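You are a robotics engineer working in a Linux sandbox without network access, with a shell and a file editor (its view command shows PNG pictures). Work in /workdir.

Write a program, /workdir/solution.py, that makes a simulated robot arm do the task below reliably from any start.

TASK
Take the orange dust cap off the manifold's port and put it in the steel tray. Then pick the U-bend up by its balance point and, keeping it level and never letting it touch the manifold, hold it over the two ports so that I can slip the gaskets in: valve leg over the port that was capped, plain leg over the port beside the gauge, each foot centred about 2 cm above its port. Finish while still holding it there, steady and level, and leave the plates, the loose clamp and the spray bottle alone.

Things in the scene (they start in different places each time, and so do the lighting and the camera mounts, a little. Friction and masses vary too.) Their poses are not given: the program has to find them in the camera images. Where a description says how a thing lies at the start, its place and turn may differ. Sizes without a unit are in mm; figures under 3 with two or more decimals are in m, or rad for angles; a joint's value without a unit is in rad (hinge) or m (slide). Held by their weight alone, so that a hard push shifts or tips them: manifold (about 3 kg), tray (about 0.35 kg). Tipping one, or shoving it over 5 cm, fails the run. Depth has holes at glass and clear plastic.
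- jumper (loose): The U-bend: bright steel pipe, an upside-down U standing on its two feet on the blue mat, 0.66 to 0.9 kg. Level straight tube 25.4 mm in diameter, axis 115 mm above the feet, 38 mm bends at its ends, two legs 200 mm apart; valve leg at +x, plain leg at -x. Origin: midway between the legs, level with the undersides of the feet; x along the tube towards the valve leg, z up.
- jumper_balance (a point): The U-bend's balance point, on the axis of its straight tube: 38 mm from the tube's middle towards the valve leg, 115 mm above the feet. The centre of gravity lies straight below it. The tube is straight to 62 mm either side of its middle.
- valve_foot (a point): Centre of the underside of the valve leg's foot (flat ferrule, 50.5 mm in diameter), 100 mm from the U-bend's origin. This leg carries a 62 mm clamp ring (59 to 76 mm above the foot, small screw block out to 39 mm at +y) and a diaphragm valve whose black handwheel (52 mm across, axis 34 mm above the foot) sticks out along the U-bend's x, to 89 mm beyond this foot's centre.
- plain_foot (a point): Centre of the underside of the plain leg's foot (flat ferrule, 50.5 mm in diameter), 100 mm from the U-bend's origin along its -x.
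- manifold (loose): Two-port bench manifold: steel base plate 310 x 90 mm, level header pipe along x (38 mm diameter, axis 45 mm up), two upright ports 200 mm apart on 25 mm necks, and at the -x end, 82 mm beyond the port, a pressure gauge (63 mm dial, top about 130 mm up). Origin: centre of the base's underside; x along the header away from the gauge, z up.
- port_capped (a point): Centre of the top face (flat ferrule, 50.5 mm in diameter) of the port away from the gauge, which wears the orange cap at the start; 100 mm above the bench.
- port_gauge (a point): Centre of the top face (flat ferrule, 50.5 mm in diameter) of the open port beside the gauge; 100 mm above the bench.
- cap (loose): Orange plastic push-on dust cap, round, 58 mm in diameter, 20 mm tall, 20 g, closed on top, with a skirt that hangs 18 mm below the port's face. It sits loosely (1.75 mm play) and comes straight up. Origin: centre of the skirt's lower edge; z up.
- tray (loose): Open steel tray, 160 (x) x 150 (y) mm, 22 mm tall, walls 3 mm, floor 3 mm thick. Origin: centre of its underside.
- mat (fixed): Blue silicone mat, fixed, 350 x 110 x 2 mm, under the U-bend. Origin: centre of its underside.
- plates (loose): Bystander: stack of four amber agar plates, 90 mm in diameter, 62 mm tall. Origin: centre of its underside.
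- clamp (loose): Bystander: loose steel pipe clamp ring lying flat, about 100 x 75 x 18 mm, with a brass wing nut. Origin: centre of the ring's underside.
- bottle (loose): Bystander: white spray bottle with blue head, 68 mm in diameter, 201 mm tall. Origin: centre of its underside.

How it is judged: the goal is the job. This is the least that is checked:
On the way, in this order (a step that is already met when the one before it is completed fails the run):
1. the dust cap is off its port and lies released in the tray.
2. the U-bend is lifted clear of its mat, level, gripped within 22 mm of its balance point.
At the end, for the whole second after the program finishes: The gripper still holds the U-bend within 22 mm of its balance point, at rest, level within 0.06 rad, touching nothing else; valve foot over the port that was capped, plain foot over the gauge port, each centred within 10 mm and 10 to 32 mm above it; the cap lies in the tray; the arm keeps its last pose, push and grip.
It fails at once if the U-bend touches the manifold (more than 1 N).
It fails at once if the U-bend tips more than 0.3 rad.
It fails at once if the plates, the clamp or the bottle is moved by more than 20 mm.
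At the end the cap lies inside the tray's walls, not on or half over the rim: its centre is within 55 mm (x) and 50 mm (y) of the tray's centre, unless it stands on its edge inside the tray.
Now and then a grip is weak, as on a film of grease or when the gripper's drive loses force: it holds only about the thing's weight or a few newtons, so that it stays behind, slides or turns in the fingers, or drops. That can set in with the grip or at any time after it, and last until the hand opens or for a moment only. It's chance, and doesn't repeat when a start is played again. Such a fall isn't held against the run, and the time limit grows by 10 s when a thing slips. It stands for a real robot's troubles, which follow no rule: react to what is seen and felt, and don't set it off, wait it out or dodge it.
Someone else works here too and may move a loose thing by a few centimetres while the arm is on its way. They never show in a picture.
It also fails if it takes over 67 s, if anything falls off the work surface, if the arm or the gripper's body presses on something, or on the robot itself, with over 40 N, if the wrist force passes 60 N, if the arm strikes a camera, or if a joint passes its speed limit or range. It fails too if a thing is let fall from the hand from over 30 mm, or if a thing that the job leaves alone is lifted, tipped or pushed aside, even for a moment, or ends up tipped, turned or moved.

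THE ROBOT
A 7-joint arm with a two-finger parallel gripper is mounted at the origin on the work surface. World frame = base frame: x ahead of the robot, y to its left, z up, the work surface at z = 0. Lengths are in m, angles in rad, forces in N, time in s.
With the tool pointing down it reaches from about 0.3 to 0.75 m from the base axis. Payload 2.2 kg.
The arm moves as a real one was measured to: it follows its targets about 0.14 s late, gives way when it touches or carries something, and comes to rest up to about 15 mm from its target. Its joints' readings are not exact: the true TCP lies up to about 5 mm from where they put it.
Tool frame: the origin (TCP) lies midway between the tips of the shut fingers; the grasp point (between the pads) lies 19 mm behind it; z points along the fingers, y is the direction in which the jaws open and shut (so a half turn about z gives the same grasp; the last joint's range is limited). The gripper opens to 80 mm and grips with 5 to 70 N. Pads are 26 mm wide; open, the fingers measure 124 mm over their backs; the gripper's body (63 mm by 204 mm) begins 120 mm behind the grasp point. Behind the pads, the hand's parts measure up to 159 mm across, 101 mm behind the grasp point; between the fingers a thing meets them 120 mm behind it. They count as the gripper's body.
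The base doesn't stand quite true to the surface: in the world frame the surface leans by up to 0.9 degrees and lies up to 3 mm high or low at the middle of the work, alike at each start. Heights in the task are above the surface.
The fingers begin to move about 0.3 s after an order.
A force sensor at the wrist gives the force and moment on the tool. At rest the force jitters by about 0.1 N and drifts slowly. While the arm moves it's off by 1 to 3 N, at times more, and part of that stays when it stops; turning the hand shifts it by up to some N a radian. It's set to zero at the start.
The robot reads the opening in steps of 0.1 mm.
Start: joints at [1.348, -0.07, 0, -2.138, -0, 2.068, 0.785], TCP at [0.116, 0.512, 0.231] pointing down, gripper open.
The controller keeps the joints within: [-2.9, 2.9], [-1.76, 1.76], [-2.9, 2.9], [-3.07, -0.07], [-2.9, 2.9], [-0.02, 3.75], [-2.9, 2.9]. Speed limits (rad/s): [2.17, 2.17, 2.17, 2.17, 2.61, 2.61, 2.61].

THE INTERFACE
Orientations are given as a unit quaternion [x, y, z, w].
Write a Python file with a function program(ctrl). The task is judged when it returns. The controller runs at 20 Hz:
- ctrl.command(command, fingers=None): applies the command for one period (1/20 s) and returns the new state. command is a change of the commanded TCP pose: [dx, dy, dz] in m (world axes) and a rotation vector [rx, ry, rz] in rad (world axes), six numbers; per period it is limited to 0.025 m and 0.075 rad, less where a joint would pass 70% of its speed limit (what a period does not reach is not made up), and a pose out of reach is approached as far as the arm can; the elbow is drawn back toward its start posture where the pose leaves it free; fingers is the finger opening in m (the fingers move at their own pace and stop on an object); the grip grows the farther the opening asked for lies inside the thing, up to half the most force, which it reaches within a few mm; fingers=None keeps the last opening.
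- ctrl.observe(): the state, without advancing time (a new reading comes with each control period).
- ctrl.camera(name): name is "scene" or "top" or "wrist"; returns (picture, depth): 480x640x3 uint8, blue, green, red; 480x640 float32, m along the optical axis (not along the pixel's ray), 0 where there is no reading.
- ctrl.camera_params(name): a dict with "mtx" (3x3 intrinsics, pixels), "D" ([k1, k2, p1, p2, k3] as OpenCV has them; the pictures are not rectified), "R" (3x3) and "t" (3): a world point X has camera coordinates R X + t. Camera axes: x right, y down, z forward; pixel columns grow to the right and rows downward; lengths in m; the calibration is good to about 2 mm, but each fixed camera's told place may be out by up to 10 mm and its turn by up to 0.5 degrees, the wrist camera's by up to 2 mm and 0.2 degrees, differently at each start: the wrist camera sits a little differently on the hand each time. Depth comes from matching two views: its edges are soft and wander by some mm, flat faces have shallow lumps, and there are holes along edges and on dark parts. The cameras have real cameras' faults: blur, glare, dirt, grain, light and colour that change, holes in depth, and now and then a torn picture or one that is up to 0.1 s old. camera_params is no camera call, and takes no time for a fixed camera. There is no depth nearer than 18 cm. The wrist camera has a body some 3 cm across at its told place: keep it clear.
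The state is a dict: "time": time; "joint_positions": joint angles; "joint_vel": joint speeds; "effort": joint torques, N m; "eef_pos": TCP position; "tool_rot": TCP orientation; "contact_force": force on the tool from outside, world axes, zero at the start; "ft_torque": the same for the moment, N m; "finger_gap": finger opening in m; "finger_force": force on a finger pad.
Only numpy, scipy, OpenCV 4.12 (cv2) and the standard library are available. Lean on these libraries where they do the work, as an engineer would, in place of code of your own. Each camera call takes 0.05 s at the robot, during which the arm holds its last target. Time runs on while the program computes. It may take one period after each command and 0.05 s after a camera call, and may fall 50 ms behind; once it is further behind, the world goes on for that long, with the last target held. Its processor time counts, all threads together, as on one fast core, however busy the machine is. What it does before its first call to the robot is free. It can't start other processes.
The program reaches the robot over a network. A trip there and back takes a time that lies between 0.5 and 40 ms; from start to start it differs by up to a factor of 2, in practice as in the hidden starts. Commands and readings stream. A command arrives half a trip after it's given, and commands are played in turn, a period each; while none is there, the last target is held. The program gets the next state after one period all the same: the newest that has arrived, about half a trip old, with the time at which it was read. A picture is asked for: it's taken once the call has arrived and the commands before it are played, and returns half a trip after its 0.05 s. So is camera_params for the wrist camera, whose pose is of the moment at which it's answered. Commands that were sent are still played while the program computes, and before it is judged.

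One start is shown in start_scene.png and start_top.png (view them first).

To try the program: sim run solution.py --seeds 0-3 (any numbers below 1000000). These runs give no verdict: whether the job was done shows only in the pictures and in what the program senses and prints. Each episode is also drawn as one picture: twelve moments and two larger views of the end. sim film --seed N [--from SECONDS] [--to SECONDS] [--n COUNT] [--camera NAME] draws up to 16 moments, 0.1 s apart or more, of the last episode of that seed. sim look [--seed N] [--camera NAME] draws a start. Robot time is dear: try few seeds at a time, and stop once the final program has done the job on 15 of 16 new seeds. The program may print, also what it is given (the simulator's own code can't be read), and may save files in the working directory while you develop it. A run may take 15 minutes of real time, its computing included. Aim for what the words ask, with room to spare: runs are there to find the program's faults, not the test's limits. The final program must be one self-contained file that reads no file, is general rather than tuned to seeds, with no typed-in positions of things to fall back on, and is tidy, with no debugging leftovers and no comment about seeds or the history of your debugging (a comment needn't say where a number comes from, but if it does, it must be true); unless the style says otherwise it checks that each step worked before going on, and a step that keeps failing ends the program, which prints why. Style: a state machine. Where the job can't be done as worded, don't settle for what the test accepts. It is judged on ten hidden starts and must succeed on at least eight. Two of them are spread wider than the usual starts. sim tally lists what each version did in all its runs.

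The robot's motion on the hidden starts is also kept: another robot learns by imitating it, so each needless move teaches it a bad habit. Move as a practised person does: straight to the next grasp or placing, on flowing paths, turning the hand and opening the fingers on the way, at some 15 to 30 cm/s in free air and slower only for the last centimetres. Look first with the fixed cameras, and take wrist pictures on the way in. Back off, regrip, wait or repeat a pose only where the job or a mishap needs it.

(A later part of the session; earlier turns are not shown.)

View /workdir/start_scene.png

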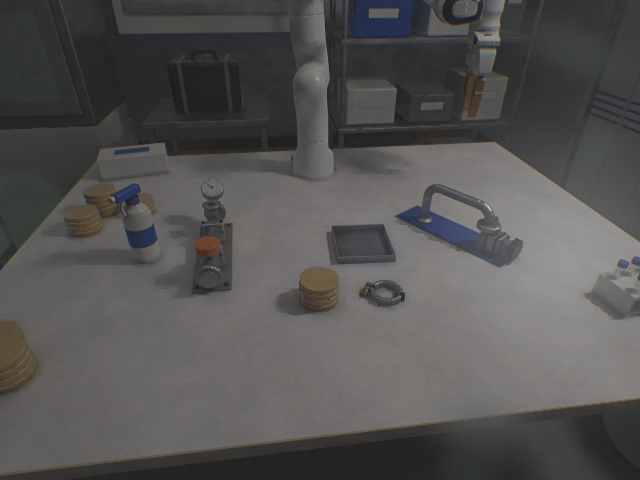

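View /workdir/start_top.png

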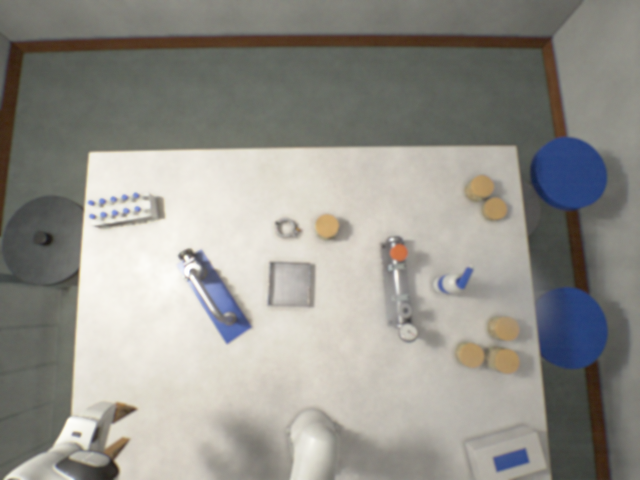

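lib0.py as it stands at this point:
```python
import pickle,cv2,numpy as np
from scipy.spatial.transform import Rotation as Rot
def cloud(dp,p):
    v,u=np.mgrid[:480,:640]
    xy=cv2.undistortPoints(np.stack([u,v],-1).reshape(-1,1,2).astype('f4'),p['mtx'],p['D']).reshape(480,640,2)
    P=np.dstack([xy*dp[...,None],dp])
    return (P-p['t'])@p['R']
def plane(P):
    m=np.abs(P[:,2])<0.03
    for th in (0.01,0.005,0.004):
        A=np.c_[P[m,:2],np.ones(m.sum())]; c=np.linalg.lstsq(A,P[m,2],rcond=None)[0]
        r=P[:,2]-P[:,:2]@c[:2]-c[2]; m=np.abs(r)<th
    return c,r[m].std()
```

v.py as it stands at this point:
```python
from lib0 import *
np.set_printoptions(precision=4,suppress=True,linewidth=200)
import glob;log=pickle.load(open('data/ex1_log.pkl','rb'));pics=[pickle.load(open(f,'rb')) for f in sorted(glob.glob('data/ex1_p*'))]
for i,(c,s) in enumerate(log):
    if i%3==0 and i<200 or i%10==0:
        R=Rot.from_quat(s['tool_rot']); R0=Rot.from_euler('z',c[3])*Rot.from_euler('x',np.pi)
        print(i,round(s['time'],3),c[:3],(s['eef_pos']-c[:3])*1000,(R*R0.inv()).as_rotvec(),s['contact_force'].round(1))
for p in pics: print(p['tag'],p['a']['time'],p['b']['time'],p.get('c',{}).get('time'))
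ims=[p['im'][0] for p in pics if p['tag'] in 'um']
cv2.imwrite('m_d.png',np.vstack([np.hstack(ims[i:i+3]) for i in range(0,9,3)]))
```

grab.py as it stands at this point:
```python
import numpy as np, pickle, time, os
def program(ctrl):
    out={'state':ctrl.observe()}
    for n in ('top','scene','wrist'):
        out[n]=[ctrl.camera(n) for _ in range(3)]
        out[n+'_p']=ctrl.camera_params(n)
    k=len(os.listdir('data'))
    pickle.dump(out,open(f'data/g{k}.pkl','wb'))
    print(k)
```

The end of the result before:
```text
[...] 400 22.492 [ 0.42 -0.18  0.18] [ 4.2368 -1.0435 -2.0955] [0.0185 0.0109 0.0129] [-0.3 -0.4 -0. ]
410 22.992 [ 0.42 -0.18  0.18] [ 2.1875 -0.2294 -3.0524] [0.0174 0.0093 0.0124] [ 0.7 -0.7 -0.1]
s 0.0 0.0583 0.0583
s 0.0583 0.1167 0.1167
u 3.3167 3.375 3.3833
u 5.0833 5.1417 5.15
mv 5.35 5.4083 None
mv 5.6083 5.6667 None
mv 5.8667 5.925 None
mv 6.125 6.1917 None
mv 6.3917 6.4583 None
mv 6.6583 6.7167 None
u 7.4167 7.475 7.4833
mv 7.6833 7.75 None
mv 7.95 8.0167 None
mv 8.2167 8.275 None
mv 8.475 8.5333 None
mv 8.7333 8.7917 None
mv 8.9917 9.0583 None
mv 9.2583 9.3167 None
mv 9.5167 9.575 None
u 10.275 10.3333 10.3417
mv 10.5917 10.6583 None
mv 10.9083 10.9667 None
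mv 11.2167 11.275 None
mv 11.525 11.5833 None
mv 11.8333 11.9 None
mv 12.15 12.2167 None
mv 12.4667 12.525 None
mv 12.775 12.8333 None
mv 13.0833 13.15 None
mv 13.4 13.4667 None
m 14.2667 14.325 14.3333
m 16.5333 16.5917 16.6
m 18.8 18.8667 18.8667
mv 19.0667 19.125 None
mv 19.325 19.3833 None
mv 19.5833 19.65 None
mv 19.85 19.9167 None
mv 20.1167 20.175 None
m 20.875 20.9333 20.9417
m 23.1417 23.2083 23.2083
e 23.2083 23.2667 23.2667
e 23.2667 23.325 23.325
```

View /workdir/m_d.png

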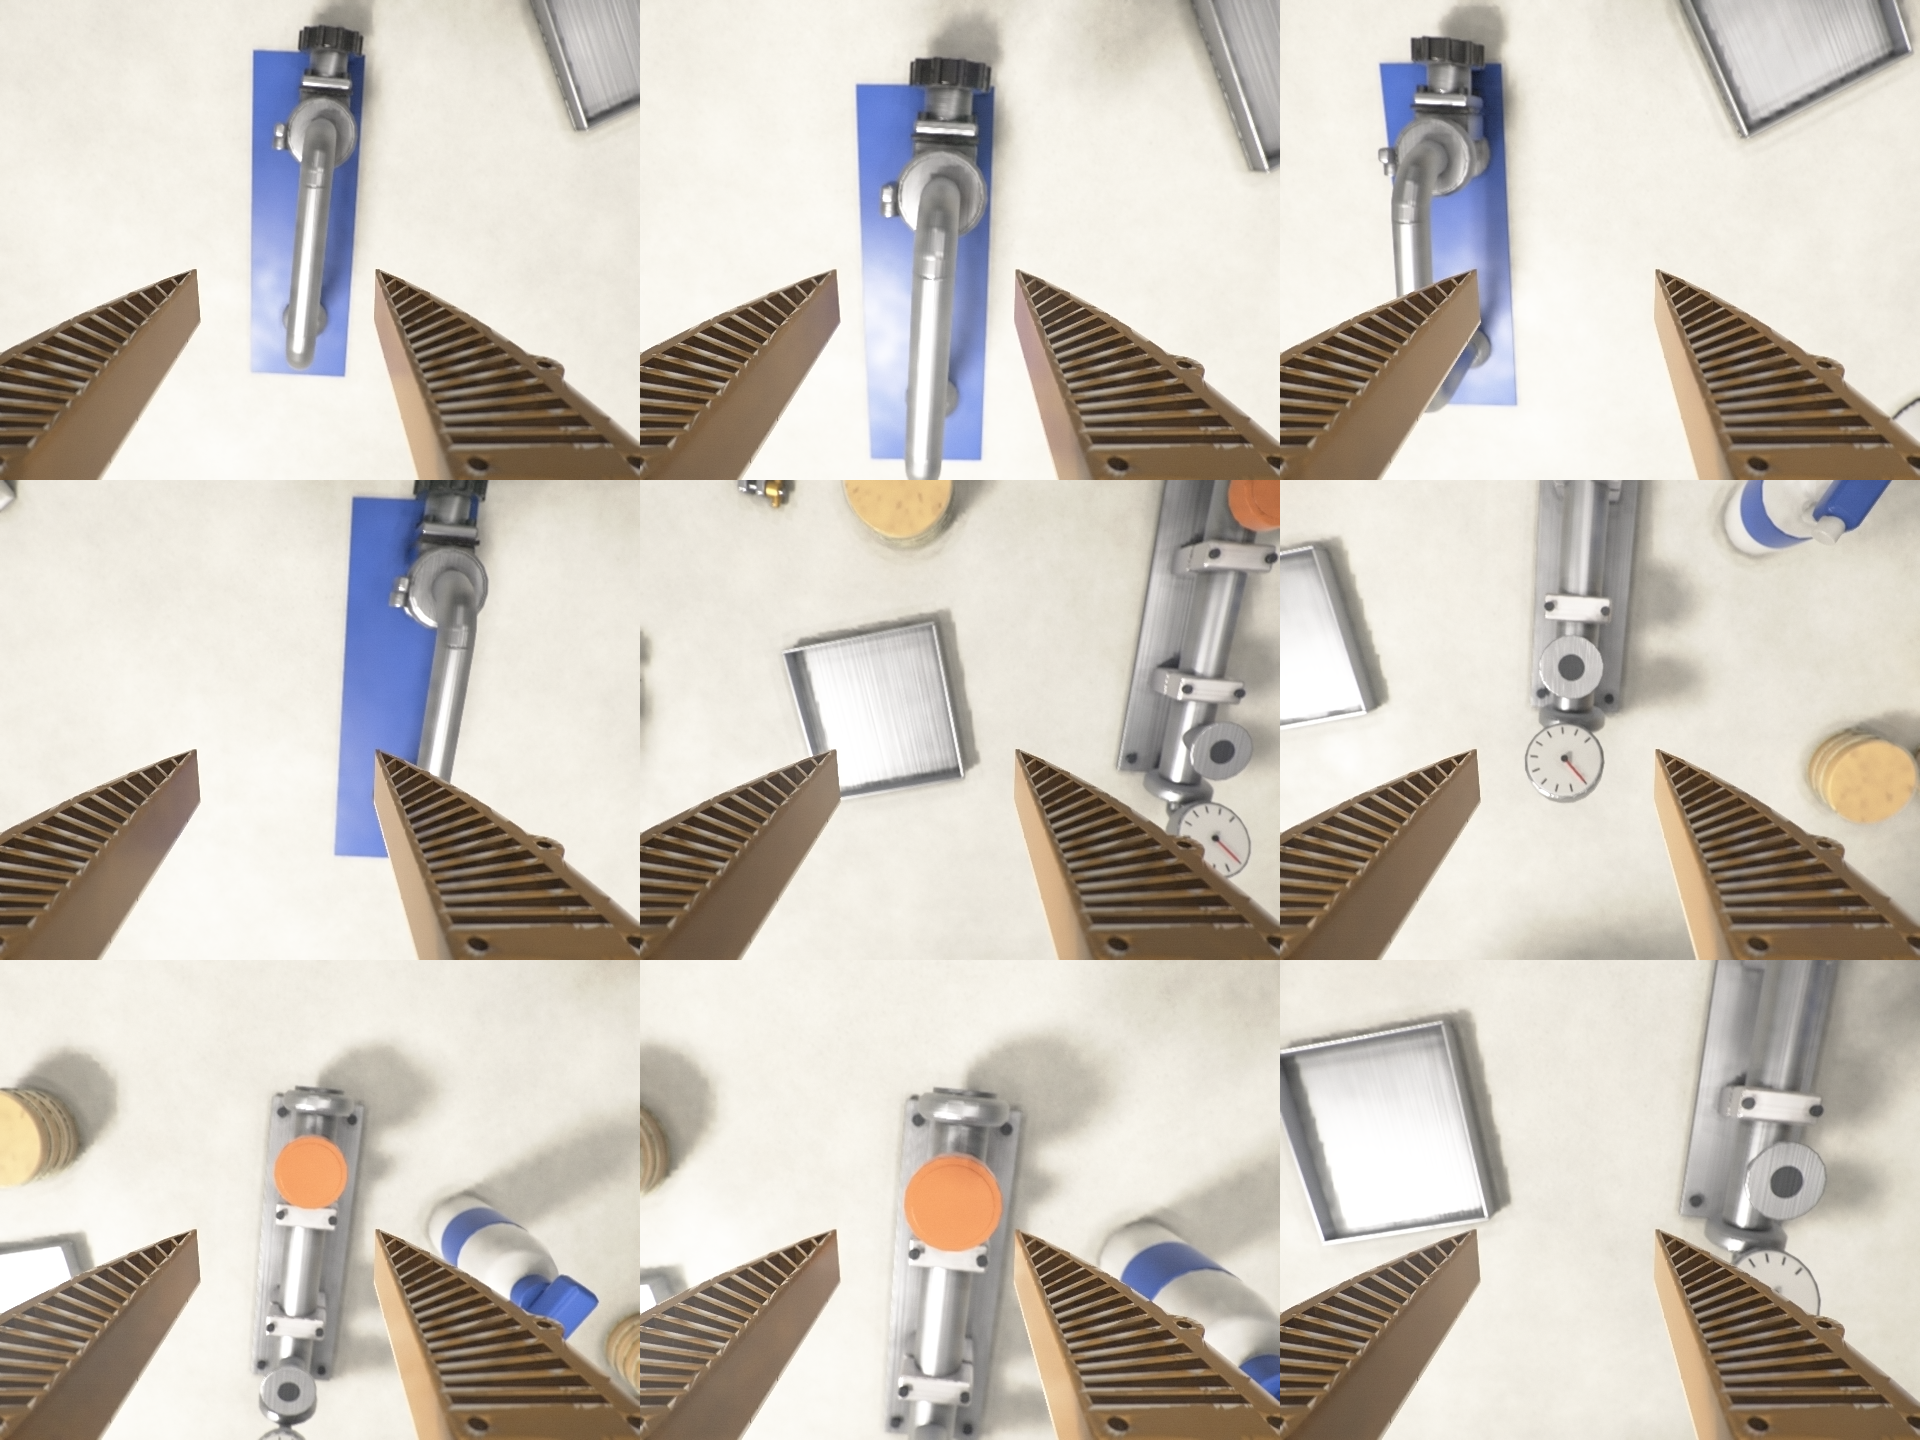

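```bash
cd /workdir; cat > v.py <<'E'
from lib0 import *
import glob
np.set_printoptions(precision=4,suppress=True,linewidth=200)
pics=[pickle.load(open(f,'rb')) for f in sorted(glob.glob('data/ex1_p*'))]
def pts(p):
    im,dp=p['im'];W=cloud(dp,p['p'])
    g=cv2.morphologyEx(dp,cv2.MORPH_GRADIENT,np.ones((3,3)))
    ok=(dp>0.21)&(g<0.006)
    c,sd=plane(W[ok]); print(p['tag'],c,sd, 'z under tcp',c@np.r_[p['b']['eef_pos'][:2],1])
    W[...,2]-=W[...,:2]@c[:2]+c[2]
    return W[ok],im[ok]
def ortho(P,C,a,b,d,sg,lim):
    S=3500;w=int((lim[1]-lim[0])*S);h=int((lim[3]-lim[2])*S)
    im=np.zeros((h,w,3),'u1');o=np.argsort(sg*P[:,d]);P=P[o];C=C[o]
    u=((P[:,a]-lim[0])*S).astype(int);v=((lim[3]-P[:,b])*S).astype(int);k=(u>=0)&(u<w-1)&(v>=0)&(v<h-1)
    for du in (0,1):
        for dv in (0,1): im[v[k]+dv,u[k]+du]=C[k]
    for x in np.arange(-.3,.3,.02):
        X=int((x-lim[0])*S);Y=int((lim[3]-x)*S)
        o=im.copy();cv2.line(o,(X,0),(X,h),(0,255,0));cv2.line(o,(0,Y),(w,Y),(0,255,0));im=cv2.addWeighted(o,.3,im,.7,0)
        cv2.putText(im,str(round(x*1000)),(X,10),0,.35,(0,255,255));cv2.putText(im,str(round(x*1000)),(0,Y),0,.35,(0,255,255))
    return im
M=[pts(p) for p in pics if p['tag']=='m']
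P=np.vstack([m[0] for m in M]);C=np.vstack([m[1] for m in M])
top=P[(np.abs(P[:,2]-.101)<.004)]
def cen(c):
    for _ in range(5): c=top[np.linalg.norm(top[:,:2]-c,axis=1)<.033,:2].mean(0)
    return c
a=cen(np.array([.615,-.36]));b=cen(np.array([.42,-.31]));print(a,b,np.linalg.norm(a-b))
e=(a-b)/np.linalg.norm(a-b);R=np.array([[e[0],-e[1],0],[e[1],e[0],0],[0,0,1]]);Q=(P-np.r_[(a+b)/2,0])@R
k=(np.abs(Q[:,1])<.06)&(Q[:,2]>.003)
o1=np.vstack([ortho(Q[k],C[k],0,1,2,1,(-.24,.2,-.06,.06)),ortho(Q[k],C[k],0,2,1,1,(-.24,.2,0,.15))])
U=[pts(p) for p in pics if p['tag']=='u']
P=np.vstack([m[0] for m in U]);C=np.vstack([m[1] for m in U])
t=P[(P[:,2]>.122)&(P[:,2]<.14)][:,:2];c=t.mean(0);e=np.linalg.svd(t-c,full_matrices=0)[2][0];e*=np.sign(e[0])
s=(t-c)@e;c=c+e*np.percentile(s,[.5,99.5]).mean();print(c,e)
R=np.array([[e[0],-e[1],0],[e[1],e[0],0],[0,0,1]]);Q=(P-np.r_[c,0.002])@R;k=(np.abs(Q[:,1])<.06)&(Q[:,2]>.003)
o2=np.vstack([ortho(Q[k],C[k],0,1,2,1,(-.24,.2,-.06,.06)),ortho(Q[k],C[k],0,2,1,1,(-.24,.2,0,.15))])
cv2.imwrite('m_d.png',o1);cv2.imwrite('m_e.png',o2)
E
python3 v.py
```

View /workdir/m_d.png

View /workdir/m_e.png

```text
m [-0.0079 -0.0074 -0.0004] 0.0012350900744417714 z under tcp -0.003598923352870546
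m [-0.0067 -0.0018  0.0001] 0.0010532800338822498 z under tcp -0.0019519293287383875
m [-0.0093 -0.0061  0.0027] 0.0009242077553916393 z under tcp -0.0006777457285717411
m [-0.0105 -0.007   0.0032] 0.0008058784037861202 z under tcp -0.0005941702658462857
m [-0.0057 -0.0015 -0.0005] 0.0012361824702643049 z under tcp -0.0026639167496781573
[ 0.6045 -0.3679] [ 0.4135 -0.3118] 0.19905255348034961
u [-0.004  -0.0127 -0.0013] 0.0011268809880420336 z under tcp -0.007317652253450432
u [-0.0049 -0.012  -0.0007] 0.0010886626645733245 z under tcp -0.0067429885733664
u [-0.0045 -0.0118 -0.0021] 0.0011811820178446572 z under tcp -0.0064362467180425695
u [-0.002  -0.0142 -0.001 ] 0.0010033359947826405 z under tcp -0.007896720249739468
[0.444  0.3323] [ 0.8377 -0.5462]
```

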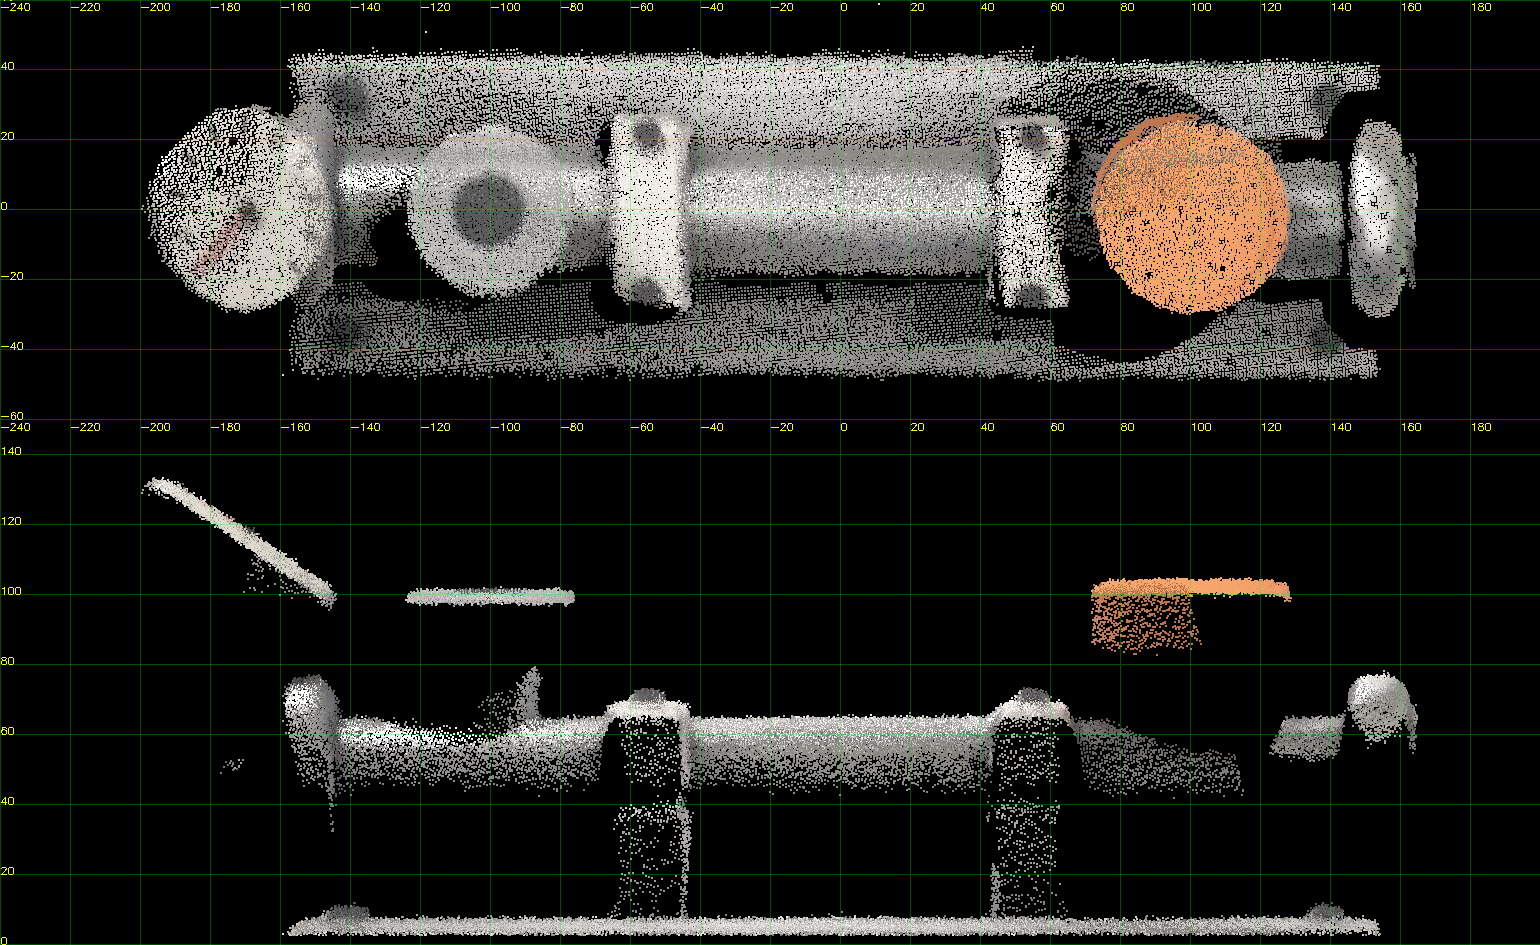

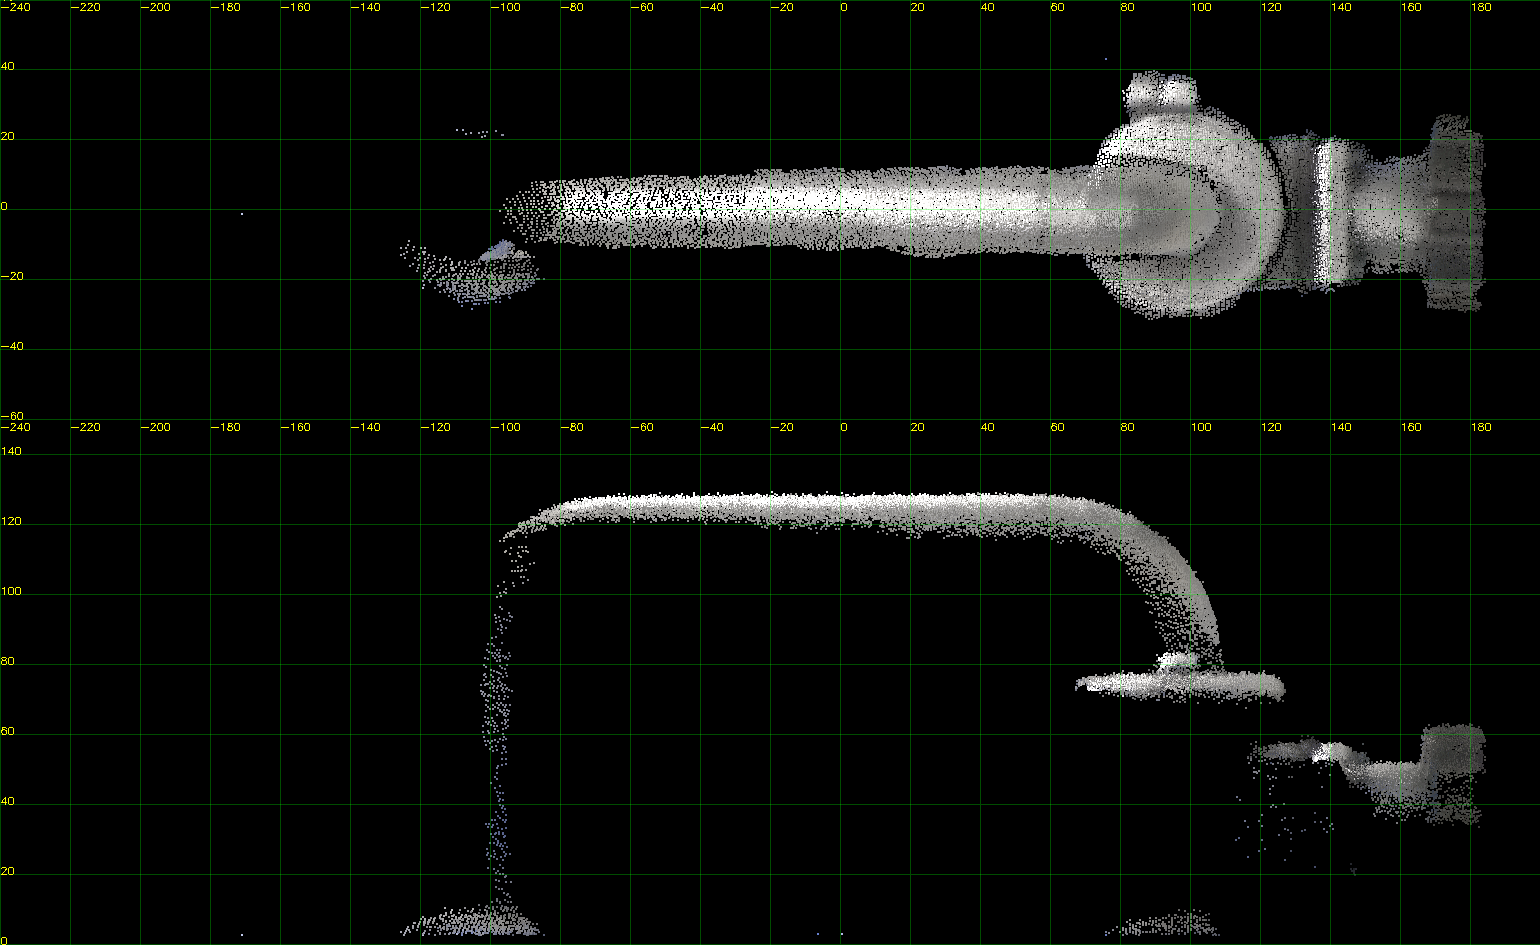

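```bash
cd /workdir; cat > p1.py <<'E'
"""Take the dust cap off the manifold, put it in the tray, and hold the U-bend over the two ports.

Things are found by fitting shape models to depth pictures: first those of the fixed cameras, then
the wrist camera's on the way in. The hand follows a sum of overlapping smooth strokes, so a fresh
sighting bends the path without stopping it. `Job` is the state machine. Units are m, rad, N and s.
"""
import cv2
import numpy as np
from scipy import ndimage
from scipy.spatial.transform import Rotation

cv2.setNumThreads(1)

# The things
PORT_X, PORT_Z = 0.100, 0.100           # ports and feet lie at +-PORT_X in their own frames
BALANCE = np.array([0.038, 0.0, 0.115])
TUBE = 0.0254
CAP_WIDTH, CAP_HEIGHT = 0.058, 0.020
TRAY_FLOOR, TRAY_RIM = 0.003, 0.022
PLATES_HEIGHT = 0.062
GASKET_GAP = 0.020


# ---------------------------------------------------------------- geometry

def pose(position=(0, 0, 0), rotvec=(0, 0, 0)):
    T = np.eye(4)
    T[:3, :3] = cv2.Rodrigues(np.array(rotvec, float))[0]
    T[:3, 3] = position
    return T


def flat_pose(x, y, yaw, z=0.0):
    return pose((x, y, z), (0, 0, yaw))


def apply(T, points):
    return np.asarray(points) @ T[:3, :3].T + T[:3, 3]


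def inverse(T):
    return np.linalg.inv(T)


def rotvec_of(T):
    return Rotation.from_matrix(T[:3, :3]).as_rotvec()


def yaw_of(T):
    return np.arctan2(T[1, 0], T[0, 0])


def wrap(angle):
    return (angle + np.pi) % (2 * np.pi) - np.pi


def tilt_to(up):
    """The rotation vector that tips the world's z axis onto `up`."""
    axis = np.array([-up[1], up[0], 0.0])
    sine = np.linalg.norm(axis)
    return axis * np.arctan2(sine, up[2]) / max(sine, 1e-12)


def norm(v):
    return float(np.linalg.norm(v))


# ---------------------------------------------------------------- shape models (in mm)

def solid(*excess):
    """Signed distance to a solid, from how far a point lies beyond each of its orthogonal bounds."""
    outside = np.sqrt(sum(np.maximum(e, 0) ** 2 for e in excess))
    return outside + np.minimum(np.maximum.reduce(np.broadcast_arrays(*excess)), 0)


def span(value, low, high):
    return np.abs(value - (low + high) / 2) - (high - low) / 2


def disc(a, b, radius):
    return np.hypot(a, b) - radius


def manifold_parts(x, y, z):
    ax = np.abs(x)
    yield solid(ax - 155, np.abs(y) - 45, span(z, -10, 6))              # base plate
    yield solid(disc(y, z - 45, 19), ax - 160)                          # header
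    yield solid(disc(y, z - 45, 27), span(ax, 149, 157)) - 4            # end clamps
    yield solid(disc(y, z - 45, 24), span(x, 150, 163))                 # end blank
    yield solid(span(ax, 46, 64), np.abs(y) - 28, span(z, 0, 67))       # pipe blocks
    yield solid(disc(ax - 100, y, 12.7), span(z, 45, 99))               # necks
    yield solid(disc(ax - 100, y, 25.25), span(z, 95, 100))             # ferrules
    yield solid(disc(x + 182, y, 8), span(z, 40, 95))                   # gauge stem
    c, s = np.cos(0.58), np.sin(0.58)
    u, w = c * (x + 173) - s * (z - 116), s * (x + 173) + c * (z - 116)
    yield solid(disc(u, y, 31.5), span(w, -26, 0))                      # dial


def capped_manifold_parts(x, y, z):
    yield from manifold_parts(x, y, z)
    yield solid(disc(x - 100, y, 29), span(z, 82, 102))


def bend_parts(x, y, z):
    ax = np.abs(x)
    centre_line = solid(ax - 62, z - 77) - 38
    yield solid(disc(centre_line, y, 12.7), -z)                         # tube, bends and legs
    yield solid(disc(ax - 100, y, 25.25), span(z, 0, 5))                # feet
    yield solid(disc(x - 100, y, 28), span(z, 62, 73)) - 3              # clamp ring
    yield solid(span(x, 87, 106), span(y, 28, 39), span(z, 60, 78))     # screw block
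    yield solid(span(x, 82, 149), np.abs(y) - 22, span(z, 12, 56))      # valve body
    yield solid(disc(y, z - 34, 17), span(x, 145, 175))                 # bonnet
    yield solid(disc(y, z - 34, 26), span(x, 171, 188))                 # handwheel


def tray_parts(x, y, z):
    outline = np.maximum(np.abs(x) - 78.5, np.abs(y) - 73.5)
    yield solid(np.abs(outline) - 1.5, span(z, 0, 22))                  # walls
    yield solid(outline, span(z, -10, 3))                               # floor


class Shape:
    """A thing's signed distance field, and the fitting of it to measured points."""
    STEP = 0.002
    MARGIN = 0.024

    def __init__(self, parts, low, high, lowest_point):
        self.low, self.high = np.array(low) / 1000, np.array(high) / 1000
        self.lowest_point = lowest_point        # points nearer to the bench than this are ignored
        self.corner = self.low - self.MARGIN
        axes = [np.arange(a, b + self.MARGIN, self.STEP) for a, b in zip(self.corner, self.high)]
        grid = np.meshgrid(*[(1000 * a).astype(np.float32) for a in axes], indexing="ij", sparse=True)
        field = np.minimum.reduce(list(parts(*grid))) / 1000
        self.size = np.array(field.shape)
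        self.field = field.ravel()
        self.slope = np.stack(np.gradient(field, self.STEP), -1).reshape(-1, 3)
        self.top = np.where(field < 0.001, axes[2], 0).max(2).astype(np.float32)

    def cells(self, local):
        index = np.clip(np.rint((local - self.corner) / self.STEP), 0, self.size - 1).astype(np.int32)
        return index, (index[..., 0] * self.size[1] + index[..., 1]) * self.size[2] + index[..., 2]

    def distance(self, local):
        index, flat = self.cells(local)
        slope = self.slope[flat]
        rest = np.clip(local - self.corner - index * self.STEP, -self.STEP, self.STEP)
        return self.field[flat] + (slope * rest).sum(1), slope

    def near(self, points, T, margin):
        local = apply(inverse(T), points)
        return points[((local > self.low - margin) & (local < self.high + margin)).all(1)]

    def matches(self, points, T, tolerance=0.004):
        """Which points lie on the thing's surface."""
        return np.abs(self.distance(apply(inverse(T), points))[0]) < tolerance

    def search(self, points, T, reach, turn):
        """The best of a grid of poses shifted and turned about T on the bench."""
        local = apply(inverse(T), thin(points, 160)).astype(np.float32)
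        steps = np.arange(-reach, reach + 1e-6, 0.01, dtype=np.float32)
        shifts = np.stack(np.meshgrid(steps, steps, np.float32([0])), -1).reshape(-1, 3)
        best, best_score = T, -1.0
        for yaw in np.arange(-turn, turn + 1e-6, 0.1):
            turned = flat_pose(0, 0, yaw)
            moved = (local @ turned[:3, :3]).astype(np.float32) - shifts[:, None]
            scores = np.maximum(1 - (self.field[self.cells(moved)[1]] / 0.012) ** 2, 0).sum(1)
            if scores.max() > best_score:
                best, best_score = T @ turned @ pose(shifts[scores.argmax()]), scores.max()
        return best

    def fit(self, points, T, leeway, scales=(0.014, 0.010, 0.007, 0.005, 0.005, 0.005, 0.005)):
        """Robust Gauss-Newton fit. `leeway` is the prior spread of the shifts and turns about T."""
        prior = np.diag((0.006 / np.asarray(leeway)) ** 2)
        start = inverse(T)
        for scale in scales:
            local = apply(inverse(T), points)
            residual, slope = self.distance(local)
            weight = np.maximum(1 - (residual / scale) ** 2, 0) ** 2
            J = np.hstack([slope, np.cross(local, slope)])
            drift = start @ T
            pull = prior @ np.r_[drift[:3, 3], rotvec_of(drift)]
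            step = np.linalg.solve(J.T @ (J * weight[:, None]) + prior, J.T @ (weight * residual) - pull)
            T = T @ pose(step[:3], step[3:])
        return T


def thin(points, count):
    if len(points) <= count:
        return points
    return points[np.random.default_rng(0).choice(len(points), count, replace=False)]


MANIFOLD = Shape(manifold_parts, (-215, -45, 0), (165, 45, 135), 0.015)
CAPPED_MANIFOLD = Shape(capped_manifold_parts, (-215, -45, 0), (165, 45, 135), 0.015)
BEND = Shape(bend_parts, (-126, -40, 0), (189, 40, 128), 0.015)
TRAY = Shape(tray_parts, (-80, -75, 0), (80, 75, 22), 0.008)

STANDING = (0.05, 0.05, 0.002, 0.0005, 0.0005, 0.3)     # leeway of a thing that stands on the bench


# ---------------------------------------------------------------- pictures

class View:
    """One picture as a point cloud in the world frame, with the bench plane seen in it."""

    def __init__(self, colour, depth, rays, camera_pose, stride):
        self.camera_pose = camera_pose
        kernel = np.ones((3, 3), np.uint8)
        jump = cv2.dilate(depth, kernel) - cv2.erode(np.where(depth > 0, depth, np.float32(9)), kernel)
        depth, jump = depth[::stride, ::stride], jump[::stride, ::stride]
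        self.colour = colour[::stride, ::stride]
        self.valid = depth > 0
        self.rays = rays
        self.cloud = apply(camera_pose.astype(np.float32), rays * depth[..., None])
        self.smooth = self.valid & (jump < 0.025 * depth)       # soft depth edges are left out
        self.bench = self.find_bench()
        self.height = (self.cloud - self.bench[:3, 3].astype(np.float32)) @ self.bench[:3, 2].astype(np.float32)

    def find_bench(self):
        points = self.cloud[::4, ::4][self.smooth[::4, ::4]].astype(float)
        points = points[(np.abs(points[:, 2]) < 0.04) & (np.hypot(points[:, 0] - 0.5, points[:, 1]) < 0.75)]
        if len(points) < 200:
            raise BadPicture
        A = np.c_[points[:, :2], np.ones(len(points))]
        plane = np.array([0, 0, np.median(points[:, 2])])
        for band in (0.012, 0.006, 0.003, 0.002):
            on = np.abs(points[:, 2] - A @ plane) < band
            plane = np.linalg.lstsq(A[on], points[on, 2], rcond=None)[0]
        if on.mean() < 0.3 or norm(plane[:2]) > 0.06:
            raise BadPicture
        return pose((0, 0, plane[2]), tilt_to((-plane[0], -plane[1], 1)))

    def stand(self, T, lift=0.0):
        """The pose T, set upright on the bench."""
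        x, y, _ = apply(inverse(self.bench), T[:3, 3])
        return self.bench @ flat_pose(x, y, yaw_of(T), lift)

    def points(self, lowest, highest=0.4):
        return self.cloud[self.smooth & (self.height > lowest) & (self.height < highest)].astype(float)

    def track(self, shape, T, reach=0.05, turn=0.2):
        """The pose of a standing thing last seen at T, and the number of points that bear it out."""
        T = self.stand(T)
        around = shape.near(self.points(shape.lowest_point, shape.high[2] + 0.012), T, reach + 0.015)
        if len(around) < 30:
            return T, 0
        points = thin(around, 700)
        stayed = shape.fit(points, T, STANDING)
        moved = shape.fit(points, shape.search(points, T, reach, turn), STANDING)
        shares = [shape.matches(points, P).mean() for P in (stayed, moved)]
        best = int(shares[1] > 1.1 * shares[0])
        return (stayed, moved)[best], int(shares[best] * len(around))


class BadPicture(Exception):
    pass


def pixel_rays(params, stride):
    v, u = np.mgrid[:480:stride, :640:stride].astype(np.float32)
    xy = cv2.undistortPoints(np.dstack([u, v]).reshape(-1, 1, 2), params["mtx"], params["D"])
    return np.dstack([xy.reshape(*u.shape, 2), np.ones_like(u)])


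def pose_of_camera(params):
    T = np.eye(4)
    T[:3, :3], T[:3, 3] = params["R"], params["t"]
    return inverse(T)


class HeightMap:
    """Heights above the bench on a square grid about the work area."""
    CELL, COUNT = 0.005, 280
    CORNER = np.array([-0.2, -0.7])

    def __init__(self, view):
        use = view.valid & (view.height > -0.02) & (view.height < 0.23)
        self.grid = np.zeros((self.COUNT, self.COUNT), np.float32)
        np.maximum.at(self.grid, self.index(view.cloud[use]), view.height[use])
        self.grid[[0, -1]] = self.grid[:, [0, -1]] = 0

    def index(self, points):
        ij = np.clip(np.rint((points[..., :2] - self.CORNER) / self.CELL), 0, self.COUNT - 1).astype(int)
        return ij[..., 0], ij[..., 1]

    def find(self, shapes):
        """Each shape's pose anywhere on the map, by matching its outline at every turn."""
        zoom = Shape.STEP / self.CELL
        middle = (self.COUNT - 1) / 2
        outlines = [cv2.GaussianBlur(cv2.resize(s.top, None, fx=zoom, fy=zoom, interpolation=cv2.INTER_AREA),
                                     (0, 0), 1.0) for s in shapes]
        grid = cv2.GaussianBlur(self.grid, (0, 0), 0.7)
        found = [(-1.0, None)] * len(shapes)
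        for yaw in np.arange(0, np.pi, np.pi / 20):
            turned = cv2.warpAffine(grid, cv2.getRotationMatrix2D((middle, middle), -np.degrees(yaw), 1), grid.shape)
            frame = flat_pose(*(self.CORNER + middle * self.CELL), yaw)
            for k, (shape, outline) in enumerate(zip(shapes, outlines)):
                clipped = np.minimum(turned, shape.high[2])
                for flip in (0, 1):
                    template = cv2.flip(outline, -1) if flip else outline
                    match = cv2.matchTemplate(clipped, template, cv2.TM_CCOEFF_NORMED)
                    _, score, _, (j, i) = cv2.minMaxLoc(match)
                    if score > found[k][0]:
                        centre = (np.array([i, j]) + (np.array(template.shape) - 1) / 2 - middle) * self.CELL
                        offset = -(shape.low + shape.high)[:2] / 2
                        found[k] = score, frame @ flat_pose(*centre, flip * np.pi) @ flat_pose(*offset, 0)
        return found
E
cat > t1.py <<'E'
import time,pickle,glob
t=time.process_time()
from p1 import *
print('load',time.process_time()-t)
np.set_printoptions(precision=4,suppress=True,linewidth=200)
def show(T): return f'{T[0,3]*1e3:6.1f} {T[1,3]*1e3:6.1f} {T[2,3]*1e3:5.1f} {yaw_of(T):6.3f}'
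for k in range(12):
    d=pickle.load(open(f'data/g{k}.pkl','rb'))
    for cam in ('top','scene'):
        p=d[cam+'_p'];rays=pixel_rays(p,1)
        t=time.process_time();v=View(*d[cam][0],rays,pose_of_camera(p),1);t1=time.process_time()
        S=(CAPPED_MANIFOLD,BEND,TRAY);f=HeightMap(v).find(S);t2=time.process_time()
        o=''
        for s,(sc,T) in zip(S,f):
            T2,n=v.track(s,T);o+=f'| {sc:.2f} {norm(T2[:2,3]-T[:2,3])*1e3:3.0f} {show(T2)} {n:4d} '
        print(k,cam[:3],o,np.round([t1-t,t2-t1,time.process_time()-t2],3))
E
OPENBLAS_NUM_THREADS=1 python3 t1.py
```

```text
load 0.8028402920000001
Traceback (most recent call last):
  File "/workdir/t1.py", line 12, in <module>
    S=(CAPPED_MANIFOLD,BEND,TRAY);f=HeightMap(v).find(S);t2=time.process_time()
                                    ~~~~~~~~~~~~~~~~~^^^
  File "/workdir/p1.py", line 301, in find
    match = cv2.matchTemplate(clipped, template, cv2.TM_CCOEFF_NORMED)
cv2.error: OpenCV(4.12.0) /io/opencv/modules/imgproc/src/templmatch.cpp:1168: error: (-215:Assertion failed) (depth == CV_8U || depth == CV_32F) && type == _templ.type() && _img.dims() <= 2 in function 'matchTemplate'
```

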